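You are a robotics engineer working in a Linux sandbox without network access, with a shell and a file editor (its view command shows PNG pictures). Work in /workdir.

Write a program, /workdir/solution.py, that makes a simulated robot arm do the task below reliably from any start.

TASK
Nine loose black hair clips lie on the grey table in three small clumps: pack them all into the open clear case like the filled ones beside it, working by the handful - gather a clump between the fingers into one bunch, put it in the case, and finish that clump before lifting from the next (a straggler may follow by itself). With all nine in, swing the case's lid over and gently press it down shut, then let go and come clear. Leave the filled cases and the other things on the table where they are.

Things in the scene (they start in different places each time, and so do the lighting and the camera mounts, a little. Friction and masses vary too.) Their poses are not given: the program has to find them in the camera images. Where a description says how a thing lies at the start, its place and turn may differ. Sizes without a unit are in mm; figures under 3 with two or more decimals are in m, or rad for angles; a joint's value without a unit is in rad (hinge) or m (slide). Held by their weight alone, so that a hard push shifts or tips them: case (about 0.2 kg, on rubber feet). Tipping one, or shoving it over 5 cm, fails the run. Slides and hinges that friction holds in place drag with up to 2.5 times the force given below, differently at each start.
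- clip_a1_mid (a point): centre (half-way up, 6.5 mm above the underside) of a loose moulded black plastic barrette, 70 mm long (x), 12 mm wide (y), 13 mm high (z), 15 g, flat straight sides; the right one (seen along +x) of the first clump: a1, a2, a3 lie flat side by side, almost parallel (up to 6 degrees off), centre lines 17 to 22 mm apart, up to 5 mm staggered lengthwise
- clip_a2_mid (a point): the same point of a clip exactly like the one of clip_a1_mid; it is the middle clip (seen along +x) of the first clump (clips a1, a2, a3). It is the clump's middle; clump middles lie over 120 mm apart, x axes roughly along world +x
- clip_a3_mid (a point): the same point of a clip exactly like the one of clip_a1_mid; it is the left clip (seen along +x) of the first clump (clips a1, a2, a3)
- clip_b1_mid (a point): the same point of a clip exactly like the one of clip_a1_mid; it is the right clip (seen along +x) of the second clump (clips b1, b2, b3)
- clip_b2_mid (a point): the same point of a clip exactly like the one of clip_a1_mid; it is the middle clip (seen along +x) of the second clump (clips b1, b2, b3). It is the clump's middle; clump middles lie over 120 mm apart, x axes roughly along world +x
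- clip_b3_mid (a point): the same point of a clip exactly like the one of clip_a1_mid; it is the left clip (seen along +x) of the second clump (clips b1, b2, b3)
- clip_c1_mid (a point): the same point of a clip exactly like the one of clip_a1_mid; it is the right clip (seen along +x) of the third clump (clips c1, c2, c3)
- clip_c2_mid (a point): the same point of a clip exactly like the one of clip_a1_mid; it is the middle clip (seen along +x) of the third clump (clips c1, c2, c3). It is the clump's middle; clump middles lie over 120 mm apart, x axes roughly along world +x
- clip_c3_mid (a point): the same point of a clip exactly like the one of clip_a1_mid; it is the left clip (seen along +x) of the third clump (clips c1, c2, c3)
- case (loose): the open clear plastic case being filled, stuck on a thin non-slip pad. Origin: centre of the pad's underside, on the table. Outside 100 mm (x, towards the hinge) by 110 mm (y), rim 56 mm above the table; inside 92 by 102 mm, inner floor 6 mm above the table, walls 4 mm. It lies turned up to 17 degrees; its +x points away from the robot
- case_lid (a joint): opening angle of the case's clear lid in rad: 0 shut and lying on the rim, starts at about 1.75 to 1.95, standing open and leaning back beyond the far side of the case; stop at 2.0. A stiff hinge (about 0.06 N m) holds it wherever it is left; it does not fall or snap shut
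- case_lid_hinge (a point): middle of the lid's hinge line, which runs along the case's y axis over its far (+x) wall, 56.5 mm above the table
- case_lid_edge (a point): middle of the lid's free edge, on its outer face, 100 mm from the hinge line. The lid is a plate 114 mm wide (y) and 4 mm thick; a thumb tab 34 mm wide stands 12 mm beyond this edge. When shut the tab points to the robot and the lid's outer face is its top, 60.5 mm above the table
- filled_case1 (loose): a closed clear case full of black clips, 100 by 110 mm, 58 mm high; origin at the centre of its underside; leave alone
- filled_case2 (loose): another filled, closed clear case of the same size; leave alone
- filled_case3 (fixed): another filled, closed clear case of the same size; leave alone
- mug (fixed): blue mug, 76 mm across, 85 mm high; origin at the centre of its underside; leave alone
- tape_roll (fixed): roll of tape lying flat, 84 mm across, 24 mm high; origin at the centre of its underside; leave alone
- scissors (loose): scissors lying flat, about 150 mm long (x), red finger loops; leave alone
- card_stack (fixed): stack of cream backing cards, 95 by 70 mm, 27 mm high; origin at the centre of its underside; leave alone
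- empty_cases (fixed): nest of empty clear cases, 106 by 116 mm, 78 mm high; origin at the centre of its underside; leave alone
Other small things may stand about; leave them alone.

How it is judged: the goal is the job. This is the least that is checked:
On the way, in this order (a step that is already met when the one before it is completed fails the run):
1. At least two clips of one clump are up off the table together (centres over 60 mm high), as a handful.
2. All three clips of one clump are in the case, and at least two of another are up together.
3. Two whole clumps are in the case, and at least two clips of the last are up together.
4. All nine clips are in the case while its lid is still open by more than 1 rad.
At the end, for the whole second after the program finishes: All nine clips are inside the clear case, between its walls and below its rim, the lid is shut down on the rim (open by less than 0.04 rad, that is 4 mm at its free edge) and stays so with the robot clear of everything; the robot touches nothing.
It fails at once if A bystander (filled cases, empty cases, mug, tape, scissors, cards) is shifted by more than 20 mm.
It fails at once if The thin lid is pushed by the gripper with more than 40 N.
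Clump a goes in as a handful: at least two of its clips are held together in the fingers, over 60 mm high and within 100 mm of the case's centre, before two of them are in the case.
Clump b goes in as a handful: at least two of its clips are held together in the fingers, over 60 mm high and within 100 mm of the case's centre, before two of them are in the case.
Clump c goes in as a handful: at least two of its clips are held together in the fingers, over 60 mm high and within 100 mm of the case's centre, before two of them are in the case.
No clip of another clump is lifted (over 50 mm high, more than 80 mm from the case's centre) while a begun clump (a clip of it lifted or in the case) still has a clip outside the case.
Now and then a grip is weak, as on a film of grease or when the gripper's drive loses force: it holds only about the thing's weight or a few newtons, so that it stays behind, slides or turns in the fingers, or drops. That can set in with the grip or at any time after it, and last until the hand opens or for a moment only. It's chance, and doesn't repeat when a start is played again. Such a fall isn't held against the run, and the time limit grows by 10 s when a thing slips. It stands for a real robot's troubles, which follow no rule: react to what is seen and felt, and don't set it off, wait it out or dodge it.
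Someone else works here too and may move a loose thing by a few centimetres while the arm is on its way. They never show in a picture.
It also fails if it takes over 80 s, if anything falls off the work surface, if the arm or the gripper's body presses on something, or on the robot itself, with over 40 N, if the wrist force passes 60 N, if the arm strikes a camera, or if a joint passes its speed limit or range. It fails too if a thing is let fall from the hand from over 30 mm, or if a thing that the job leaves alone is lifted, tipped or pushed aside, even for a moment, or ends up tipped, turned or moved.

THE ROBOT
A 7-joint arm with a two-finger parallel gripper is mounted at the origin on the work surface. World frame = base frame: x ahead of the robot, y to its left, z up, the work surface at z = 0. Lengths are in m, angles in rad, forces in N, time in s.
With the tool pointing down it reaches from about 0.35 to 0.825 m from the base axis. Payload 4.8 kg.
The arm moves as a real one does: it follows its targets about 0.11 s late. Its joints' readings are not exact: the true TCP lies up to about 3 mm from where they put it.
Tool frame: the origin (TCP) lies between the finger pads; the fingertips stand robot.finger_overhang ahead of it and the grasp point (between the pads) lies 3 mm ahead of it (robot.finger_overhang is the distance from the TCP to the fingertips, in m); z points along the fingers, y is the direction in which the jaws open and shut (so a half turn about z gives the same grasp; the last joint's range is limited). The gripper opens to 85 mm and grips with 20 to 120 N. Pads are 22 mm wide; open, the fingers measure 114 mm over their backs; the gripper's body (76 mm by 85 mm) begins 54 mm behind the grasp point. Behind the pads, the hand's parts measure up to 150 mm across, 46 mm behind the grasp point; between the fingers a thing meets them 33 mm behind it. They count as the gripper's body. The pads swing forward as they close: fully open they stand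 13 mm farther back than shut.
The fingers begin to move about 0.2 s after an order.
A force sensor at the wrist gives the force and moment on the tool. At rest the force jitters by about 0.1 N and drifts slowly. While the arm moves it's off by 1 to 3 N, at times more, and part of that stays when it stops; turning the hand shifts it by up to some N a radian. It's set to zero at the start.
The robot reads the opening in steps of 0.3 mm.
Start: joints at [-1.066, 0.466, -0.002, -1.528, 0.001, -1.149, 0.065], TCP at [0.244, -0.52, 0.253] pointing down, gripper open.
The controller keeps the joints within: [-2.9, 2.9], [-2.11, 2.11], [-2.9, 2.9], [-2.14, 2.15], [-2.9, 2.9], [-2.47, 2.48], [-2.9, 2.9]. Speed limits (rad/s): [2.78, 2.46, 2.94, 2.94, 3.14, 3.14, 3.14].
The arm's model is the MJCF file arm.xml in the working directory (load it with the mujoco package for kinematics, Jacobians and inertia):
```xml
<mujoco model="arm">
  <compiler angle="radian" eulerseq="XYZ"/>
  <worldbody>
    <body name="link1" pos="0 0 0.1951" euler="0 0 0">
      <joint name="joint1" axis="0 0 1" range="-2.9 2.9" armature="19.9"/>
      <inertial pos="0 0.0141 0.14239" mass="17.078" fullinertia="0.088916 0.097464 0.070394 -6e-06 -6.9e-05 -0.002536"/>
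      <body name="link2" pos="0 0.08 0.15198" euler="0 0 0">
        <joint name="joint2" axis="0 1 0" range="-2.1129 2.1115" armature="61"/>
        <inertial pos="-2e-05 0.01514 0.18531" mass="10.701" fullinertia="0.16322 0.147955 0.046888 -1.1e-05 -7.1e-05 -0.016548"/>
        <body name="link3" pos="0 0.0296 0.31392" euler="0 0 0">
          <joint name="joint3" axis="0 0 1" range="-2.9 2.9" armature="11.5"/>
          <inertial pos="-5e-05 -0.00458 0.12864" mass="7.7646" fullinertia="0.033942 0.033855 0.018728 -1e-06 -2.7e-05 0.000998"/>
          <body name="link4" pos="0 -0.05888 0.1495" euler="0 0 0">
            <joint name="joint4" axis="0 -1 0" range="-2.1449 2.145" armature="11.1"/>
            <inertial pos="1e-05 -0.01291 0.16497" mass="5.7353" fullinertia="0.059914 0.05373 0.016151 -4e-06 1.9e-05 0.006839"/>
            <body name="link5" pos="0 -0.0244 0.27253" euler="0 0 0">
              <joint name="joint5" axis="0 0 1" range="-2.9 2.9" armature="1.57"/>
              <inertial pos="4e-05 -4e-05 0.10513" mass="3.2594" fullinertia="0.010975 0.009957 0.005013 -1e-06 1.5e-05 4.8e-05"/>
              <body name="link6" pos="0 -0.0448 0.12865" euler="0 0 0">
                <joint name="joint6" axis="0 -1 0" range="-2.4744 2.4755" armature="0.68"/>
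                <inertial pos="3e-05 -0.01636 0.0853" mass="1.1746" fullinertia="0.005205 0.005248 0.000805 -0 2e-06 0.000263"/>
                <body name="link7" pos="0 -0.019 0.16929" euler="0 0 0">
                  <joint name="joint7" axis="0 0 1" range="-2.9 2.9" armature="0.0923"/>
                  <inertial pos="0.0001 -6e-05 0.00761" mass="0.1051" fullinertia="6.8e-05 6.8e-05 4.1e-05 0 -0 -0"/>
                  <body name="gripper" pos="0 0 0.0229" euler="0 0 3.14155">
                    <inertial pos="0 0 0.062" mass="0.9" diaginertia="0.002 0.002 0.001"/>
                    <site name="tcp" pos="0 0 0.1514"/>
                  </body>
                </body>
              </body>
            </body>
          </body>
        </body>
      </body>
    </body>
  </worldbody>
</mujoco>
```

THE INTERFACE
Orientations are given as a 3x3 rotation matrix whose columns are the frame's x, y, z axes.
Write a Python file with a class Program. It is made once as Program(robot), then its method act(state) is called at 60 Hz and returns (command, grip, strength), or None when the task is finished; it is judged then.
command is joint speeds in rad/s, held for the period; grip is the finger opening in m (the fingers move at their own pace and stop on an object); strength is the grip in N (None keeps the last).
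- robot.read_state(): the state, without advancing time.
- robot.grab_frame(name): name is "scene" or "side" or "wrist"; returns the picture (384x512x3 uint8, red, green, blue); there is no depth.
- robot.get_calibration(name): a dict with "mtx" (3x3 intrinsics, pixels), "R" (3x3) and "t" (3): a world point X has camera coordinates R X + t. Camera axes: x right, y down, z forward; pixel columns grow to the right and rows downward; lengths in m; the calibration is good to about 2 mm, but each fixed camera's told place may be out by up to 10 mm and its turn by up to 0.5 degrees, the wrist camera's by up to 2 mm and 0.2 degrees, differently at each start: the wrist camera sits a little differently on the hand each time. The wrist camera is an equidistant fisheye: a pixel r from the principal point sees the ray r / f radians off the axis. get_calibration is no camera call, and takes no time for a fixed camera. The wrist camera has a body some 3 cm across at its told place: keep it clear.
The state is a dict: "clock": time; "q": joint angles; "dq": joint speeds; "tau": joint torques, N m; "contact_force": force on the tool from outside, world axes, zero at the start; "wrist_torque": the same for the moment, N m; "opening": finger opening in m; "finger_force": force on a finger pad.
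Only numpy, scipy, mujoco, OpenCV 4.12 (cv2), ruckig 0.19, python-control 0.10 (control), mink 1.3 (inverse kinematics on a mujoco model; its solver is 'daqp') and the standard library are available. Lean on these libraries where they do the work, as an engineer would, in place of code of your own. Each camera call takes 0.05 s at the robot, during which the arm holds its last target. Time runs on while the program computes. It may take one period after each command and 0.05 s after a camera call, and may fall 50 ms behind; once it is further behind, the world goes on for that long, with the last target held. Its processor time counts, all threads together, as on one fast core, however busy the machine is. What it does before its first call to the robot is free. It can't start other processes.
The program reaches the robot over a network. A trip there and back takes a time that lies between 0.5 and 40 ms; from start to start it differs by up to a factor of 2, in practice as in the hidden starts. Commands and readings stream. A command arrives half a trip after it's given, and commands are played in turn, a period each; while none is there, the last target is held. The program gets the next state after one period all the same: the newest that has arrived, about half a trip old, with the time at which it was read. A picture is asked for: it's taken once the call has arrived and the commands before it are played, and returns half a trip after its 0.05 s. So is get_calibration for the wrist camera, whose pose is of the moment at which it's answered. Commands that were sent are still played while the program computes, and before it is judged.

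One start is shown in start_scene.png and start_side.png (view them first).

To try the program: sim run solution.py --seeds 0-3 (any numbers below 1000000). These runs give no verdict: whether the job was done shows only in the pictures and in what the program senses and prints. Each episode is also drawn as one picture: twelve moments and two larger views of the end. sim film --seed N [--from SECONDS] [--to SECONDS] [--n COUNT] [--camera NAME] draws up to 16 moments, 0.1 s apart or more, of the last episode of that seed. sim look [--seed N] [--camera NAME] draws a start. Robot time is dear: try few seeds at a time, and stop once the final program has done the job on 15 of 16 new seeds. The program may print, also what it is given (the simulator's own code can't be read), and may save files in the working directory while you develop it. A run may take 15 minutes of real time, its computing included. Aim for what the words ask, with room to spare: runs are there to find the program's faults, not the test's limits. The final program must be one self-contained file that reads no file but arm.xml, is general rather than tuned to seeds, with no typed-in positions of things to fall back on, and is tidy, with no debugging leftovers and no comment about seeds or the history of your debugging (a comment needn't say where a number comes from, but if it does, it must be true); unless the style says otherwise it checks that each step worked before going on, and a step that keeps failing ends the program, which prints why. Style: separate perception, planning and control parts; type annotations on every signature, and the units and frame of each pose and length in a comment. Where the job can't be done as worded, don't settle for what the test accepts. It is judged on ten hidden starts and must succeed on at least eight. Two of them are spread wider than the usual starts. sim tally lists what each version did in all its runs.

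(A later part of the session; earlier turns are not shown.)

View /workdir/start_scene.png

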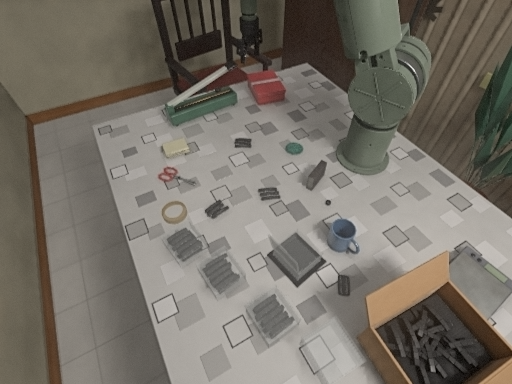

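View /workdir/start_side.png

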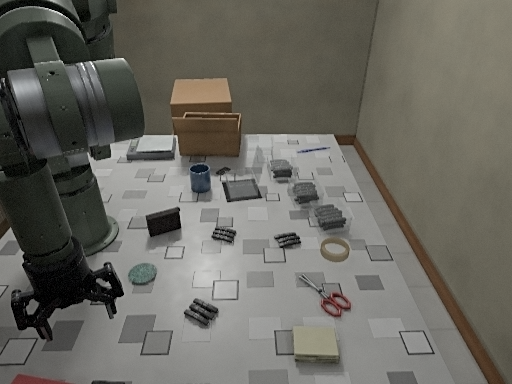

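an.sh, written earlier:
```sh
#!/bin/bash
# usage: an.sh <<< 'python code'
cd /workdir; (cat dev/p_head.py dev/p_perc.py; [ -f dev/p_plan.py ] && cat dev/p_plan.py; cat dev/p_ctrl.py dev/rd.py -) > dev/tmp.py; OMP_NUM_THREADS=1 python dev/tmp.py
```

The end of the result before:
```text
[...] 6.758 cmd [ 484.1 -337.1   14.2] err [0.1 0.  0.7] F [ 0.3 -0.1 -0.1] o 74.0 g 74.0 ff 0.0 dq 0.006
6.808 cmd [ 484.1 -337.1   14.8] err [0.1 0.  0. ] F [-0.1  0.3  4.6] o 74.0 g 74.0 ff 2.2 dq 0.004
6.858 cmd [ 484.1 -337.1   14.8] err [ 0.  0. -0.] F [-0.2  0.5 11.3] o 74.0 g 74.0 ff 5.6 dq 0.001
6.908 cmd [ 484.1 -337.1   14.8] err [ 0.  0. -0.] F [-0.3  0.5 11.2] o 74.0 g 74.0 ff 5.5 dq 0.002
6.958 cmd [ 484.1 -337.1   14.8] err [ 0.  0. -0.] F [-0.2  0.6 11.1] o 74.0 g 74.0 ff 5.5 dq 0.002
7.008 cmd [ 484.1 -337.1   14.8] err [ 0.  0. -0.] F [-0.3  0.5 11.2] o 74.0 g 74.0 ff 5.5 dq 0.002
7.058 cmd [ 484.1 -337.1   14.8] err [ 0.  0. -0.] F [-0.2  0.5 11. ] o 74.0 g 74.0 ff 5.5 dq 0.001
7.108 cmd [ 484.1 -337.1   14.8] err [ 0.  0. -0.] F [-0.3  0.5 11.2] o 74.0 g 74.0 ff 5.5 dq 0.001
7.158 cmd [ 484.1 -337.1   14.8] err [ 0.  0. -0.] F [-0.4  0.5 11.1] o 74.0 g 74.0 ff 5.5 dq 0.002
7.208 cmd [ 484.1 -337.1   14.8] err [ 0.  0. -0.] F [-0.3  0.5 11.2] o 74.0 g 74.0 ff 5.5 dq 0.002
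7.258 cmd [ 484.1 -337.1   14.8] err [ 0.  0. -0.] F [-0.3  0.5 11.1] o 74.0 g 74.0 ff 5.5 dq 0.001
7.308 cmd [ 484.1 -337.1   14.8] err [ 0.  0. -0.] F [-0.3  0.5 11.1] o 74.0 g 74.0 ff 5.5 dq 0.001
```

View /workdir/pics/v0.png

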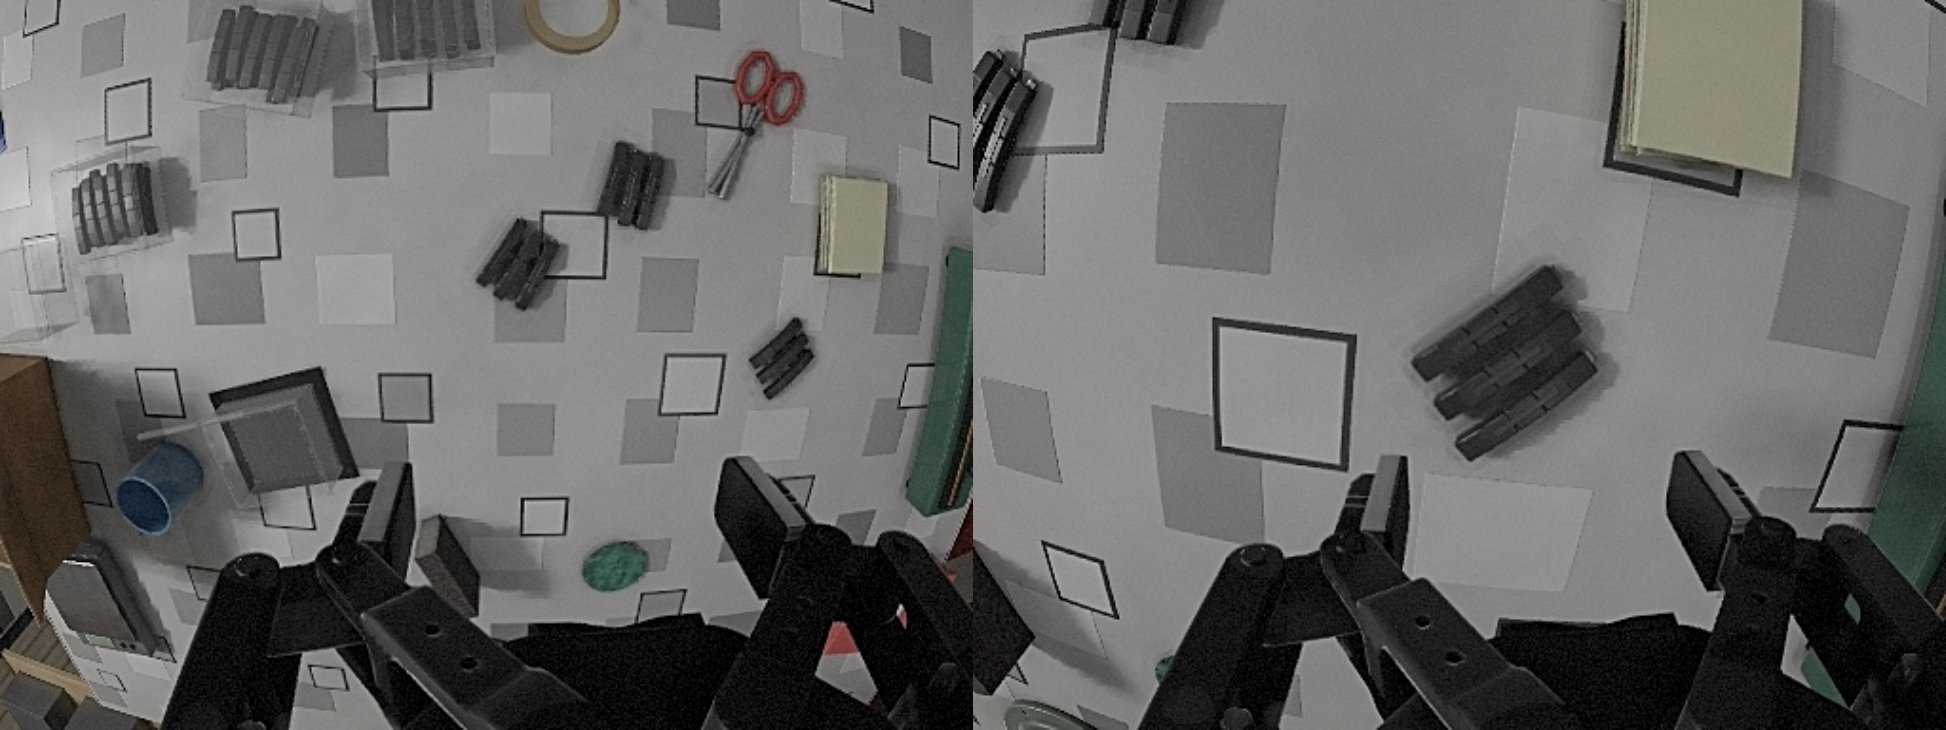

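```bash
cd /workdir && cat >> dev/rd.py <<'E'
def plot(panels,W=1500,H=200):
    out=[]; cols=[(255,0,0),(0,0,255),(0,160,0),(0,140,200),(200,0,200)]
    for name,t,ys in panels:
        im=np.full((H,W,3),255,np.uint8); lo=min(y.min() for y in ys); hi=max(y.max() for y in ys)+1e-9
        f=lambda y:(H-5-(y-lo)/(hi-lo)*(H-10)); g=lambda x:(x-t[0])/(t[-1]-t[0])*W
        cv2.line(im,(0,int(f(0))),(W,int(f(0))),(180,)*3)
        for k in range(int(t[0])+1,int(t[-1])+1): cv2.line(im,(int(g(k)),0),(int(g(k)),H),(225,)*3); cv2.putText(im,str(k),(int(g(k)),H-3),0,.35,(0,0,0))
        for y,c in zip(ys,cols): cv2.polylines(im,[np.c_[g(t),f(y)].astype(np.int32)],False,c,1,cv2.LINE_AA)
        cv2.putText(im,'%s %.4f..%.4f'%(name,lo,hi),(3,14),0,.5,(0,0,0)); im[-1]=0; out.append(im)
    cv2.imwrite('pics/v1.png',np.vstack(out))
E
dev/an.sh <<'E'
S,T=load()
t=np.array([x[0]['clock'] for x in T]); q=np.array([x[0]['q'] for x in T]); u=np.array([x[1] for x in T])
tt=np.arange(0,7,1/60); P=[]
U=np.array([np.interp(tt,t,u[:,j]) for j in range(7)]).T; Q=np.array([np.interp(tt,t,q[:,j]) for j in range(7)]).T
for j in [0,1,3,5,6]:
    best=min((np.abs(np.interp(tt-d,tt,U[:,j])-Q[:,j]).mean(),d) for d in np.arange(.05,.2,.005)); d=best[1]
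    ud=np.interp(tt-d,tt,U[:,j]); e=Q[:,j]-ud; v=np.gradient(ud,tt); a=ndimage.gaussian_filter1d(np.gradient(v,tt),1)
    P.append((f'j{j+1} d={d:.3f} amax {abs(a).max():.1f}',tt,[e,v/abs(v).max()*abs(e).max(),a/abs(a).max()*abs(e).max()]))
plot(P)
ims=[]
for l,c in [(S[0],(.48,-.336)),(S[0],(.57,-.05)),(S[0],(.655,-.17)),(S[1],(.48,-.336))]:
    v=mkview(l); m=v.map(np.array(c),(.06,.06),.00025,.0065); ims.append(np.clip((m.shade[::-1,::-1]-.2)*400,0,255).astype(np.uint8))
sheet(ims,4)
E
```

View /workdir/pics/v0.png

View /workdir/pics/v1.png

```text
Traceback (most recent call last):
  File "/workdir/dev/tmp.py", line 540, in <module>
    sheet(ims,4)
    ~~~~~^^^^^^^
  File "/workdir/dev/tmp.py", line 512, in sheet
    cv2.imwrite(path,np.vstack([np.hstack(ims[i:i+n]) for i in range(0,len(ims),n)]))
                                ~~~~~~~~~^^^^^^^^^^^^
ValueError: all the input array dimensions except for the concatenation axis must match exactly, but along dimension 0, the array at index 0 has size 481 and the array at index 1 has size 480
```

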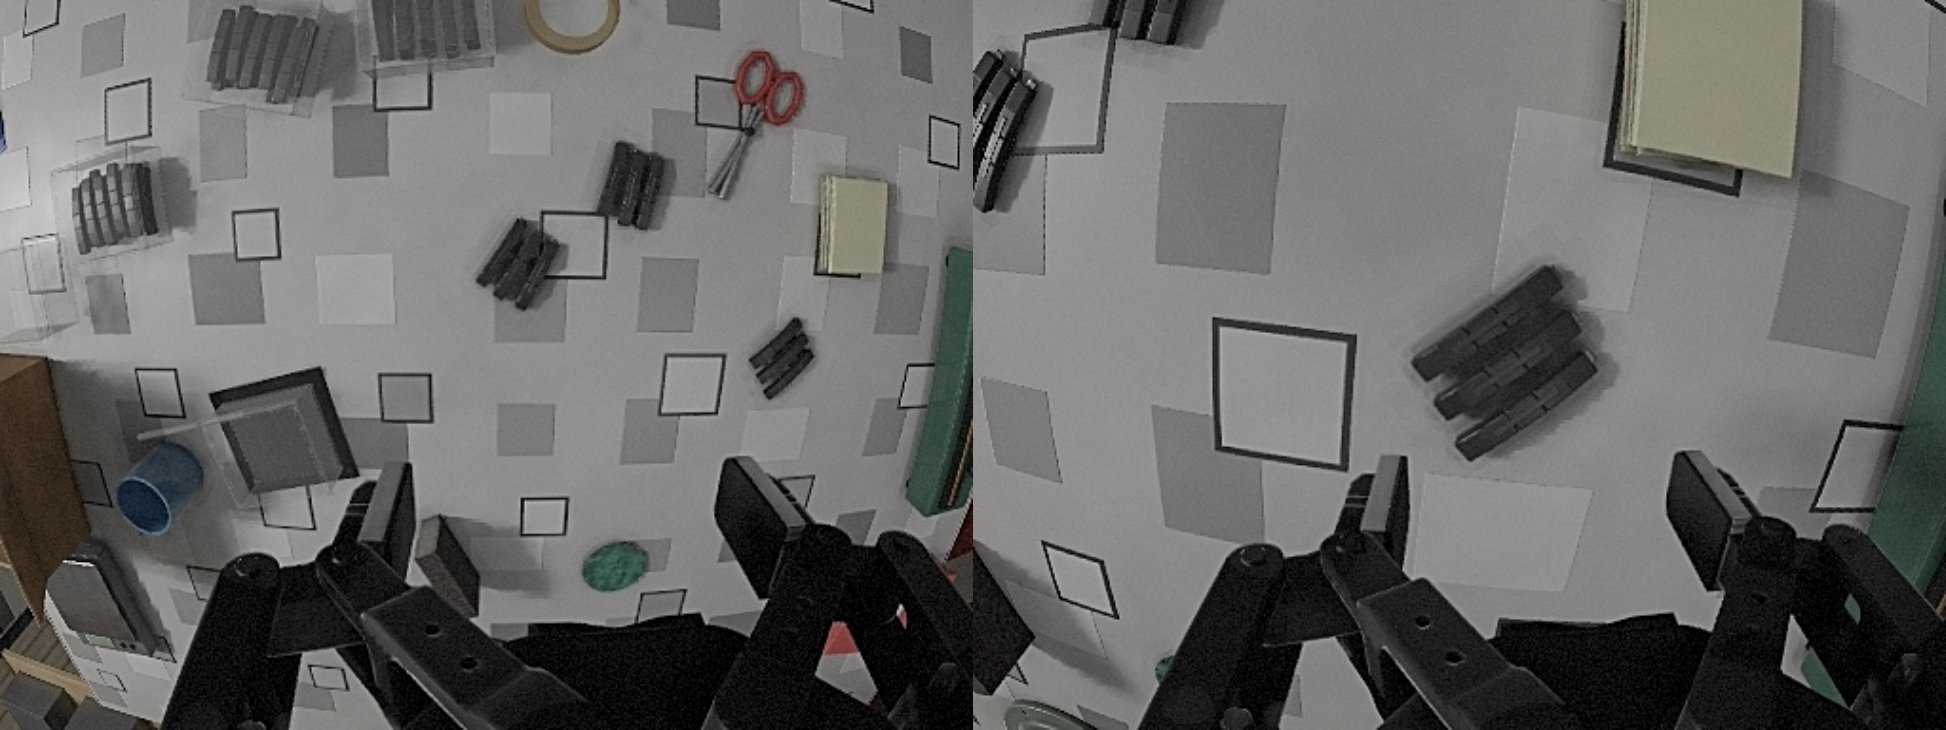

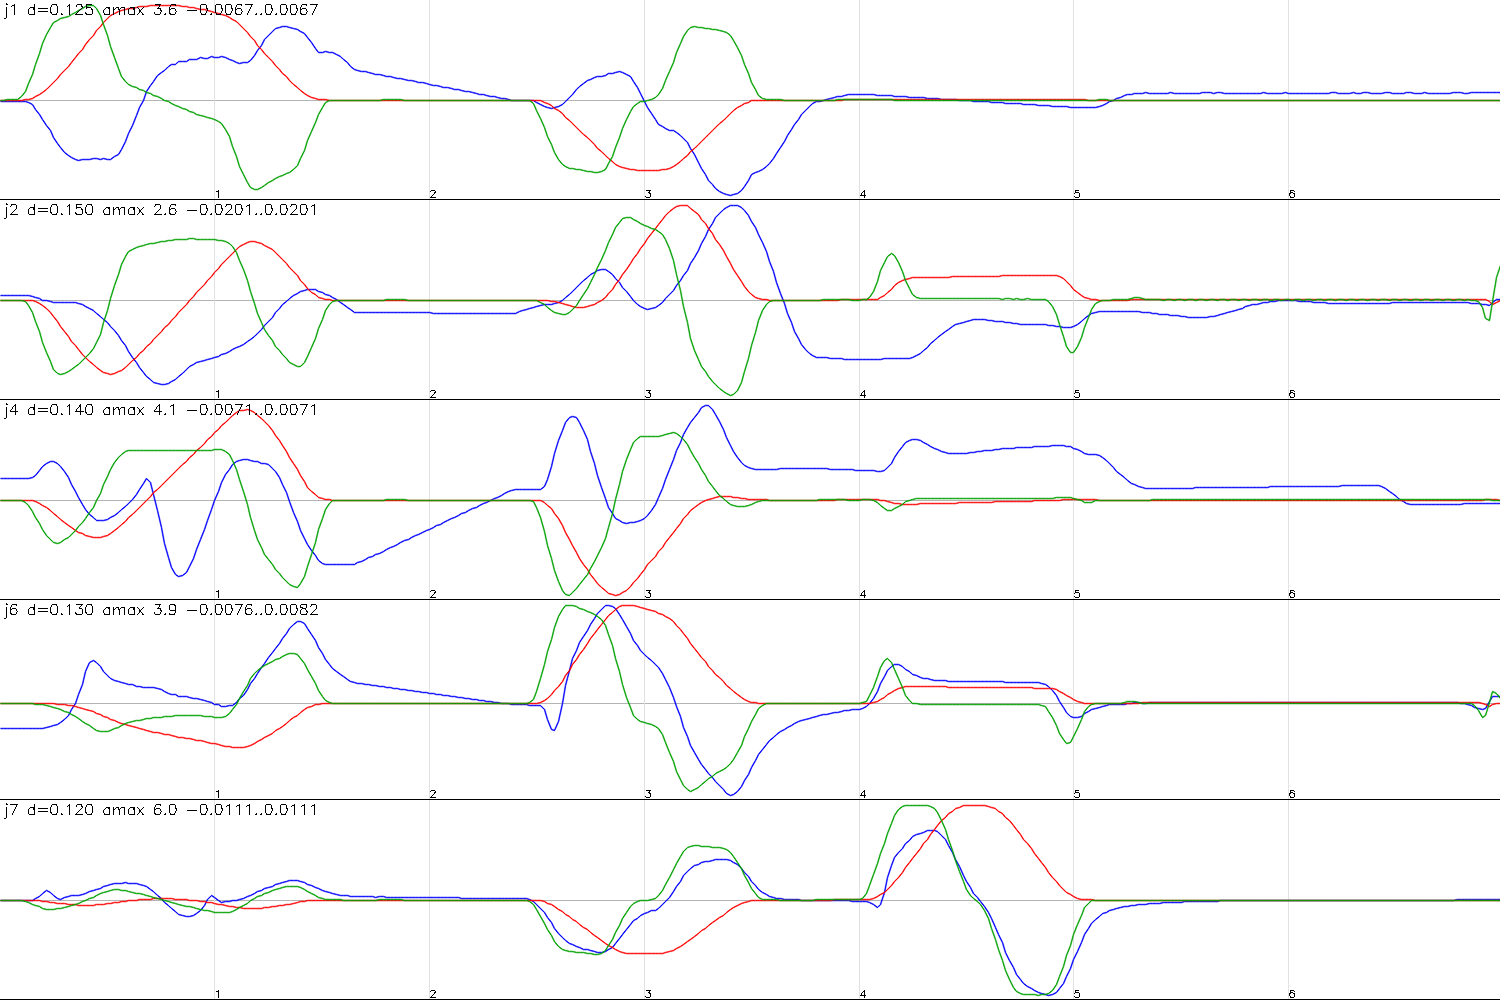

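```bash
cd /workdir && dev/an.sh <<'E'
S,T=load()
ims=[]
for l,c in [(S[0],(.48,-.336)),(S[0],(.57,-.05)),(S[0],(.655,-.17)),(S[1],(.48,-.336))]:
    v=mkview(l); m=v.map(np.array(c),(.06,.06),.00025,.0065); ims.append(np.clip((m.shade[:480,:480][::-1,::-1]-.2)*400,0,255).astype(np.uint8))
sheet(ims,4)
t=np.array([x[0]['clock'] for x in T]); g=lambda k:np.array([x[0][k] for x in T]); q,dq,tau=g('q'),g('dq'),g('tau'); u=np.array([x[1] for x in T])
tt=np.arange(0,6.7,1/60); I=lambda y:np.array([np.interp(tt,t,y[:,j]) for j in range(7)]).T
U,Q,V,TA=I(u),I(q),I(dq),I(tau)
ok=np.array([abs(t-x).min()<.012 for x in tt])
m=KIN.configuration.model; d=mujoco.MjData(m); G=[];MA=[];A=ndimage.gaussian_filter1d(V,1.5,axis=0,order=1)*60
for k in range(len(tt)):
    d.qpos[:]=Q[k]; d.qvel[:]=V[k]; mujoco.mj_forward(m,d); G.append(d.qfrc_bias.copy()); r=np.zeros(7); mujoco.mj_mulM(m,d,r,A[k]); MA.append(r)
G=np.array(G);MA=np.array(MA)
from scipy.signal import lfilter
P=[]
for j in [0,1,3]:
    res=[]
    for dl in np.arange(0,.14,.01):
      for tc in np.arange(0.001,.12,.01):
        a=np.exp(-1/60/tc); r=lfilter([1-a],[1,-a],np.interp(tt-dl,tt,U[:,j])-U[0,j])+U[0,j]; e=r-Q[:,j]
        X=np.c_[e,np.gradient(r,tt),V[:,j],np.cumsum(e)/60,np.ones(len(e))]; y=(TA-G)[:,j]
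        c=np.linalg.lstsq(X[ok],y[ok],rcond=None)[0]; res.append(((X@c-y)[ok].std(),dl,tc,c,X@c))
    b=min(res,key=lambda x:x[0]); print(j,b[:4],y.std())
    P.append((f'j{j+1}',tt,[y,b[4],MA[:,j],V[:,j]*30]))
plot(P,H=300)
E
```

View /workdir/pics/v0.png

View /workdir/pics/v1.png

```text
0 (np.float64(6.32837469624047), np.float64(0.07), np.float64(0.06099999999999999), array([ 8067.4228,   644.1812,  -708.8117, 32859.7755,   -15.5987])) 38.151138599483374
1 (np.float64(25.194304940284308), np.float64(0.0), np.float64(0.11099999999999999), array([5524.468 ,  268.4703, -305.8423, 1042.3363,  -29.8595])) 77.94335561045747
3 (np.float64(5.220504560772855), np.float64(0.04), np.float64(0.10099999999999998), array([2641.887 ,  149.7735, -116.1904, 2804.4034,   -0.0619])) 29.43074488497589
```

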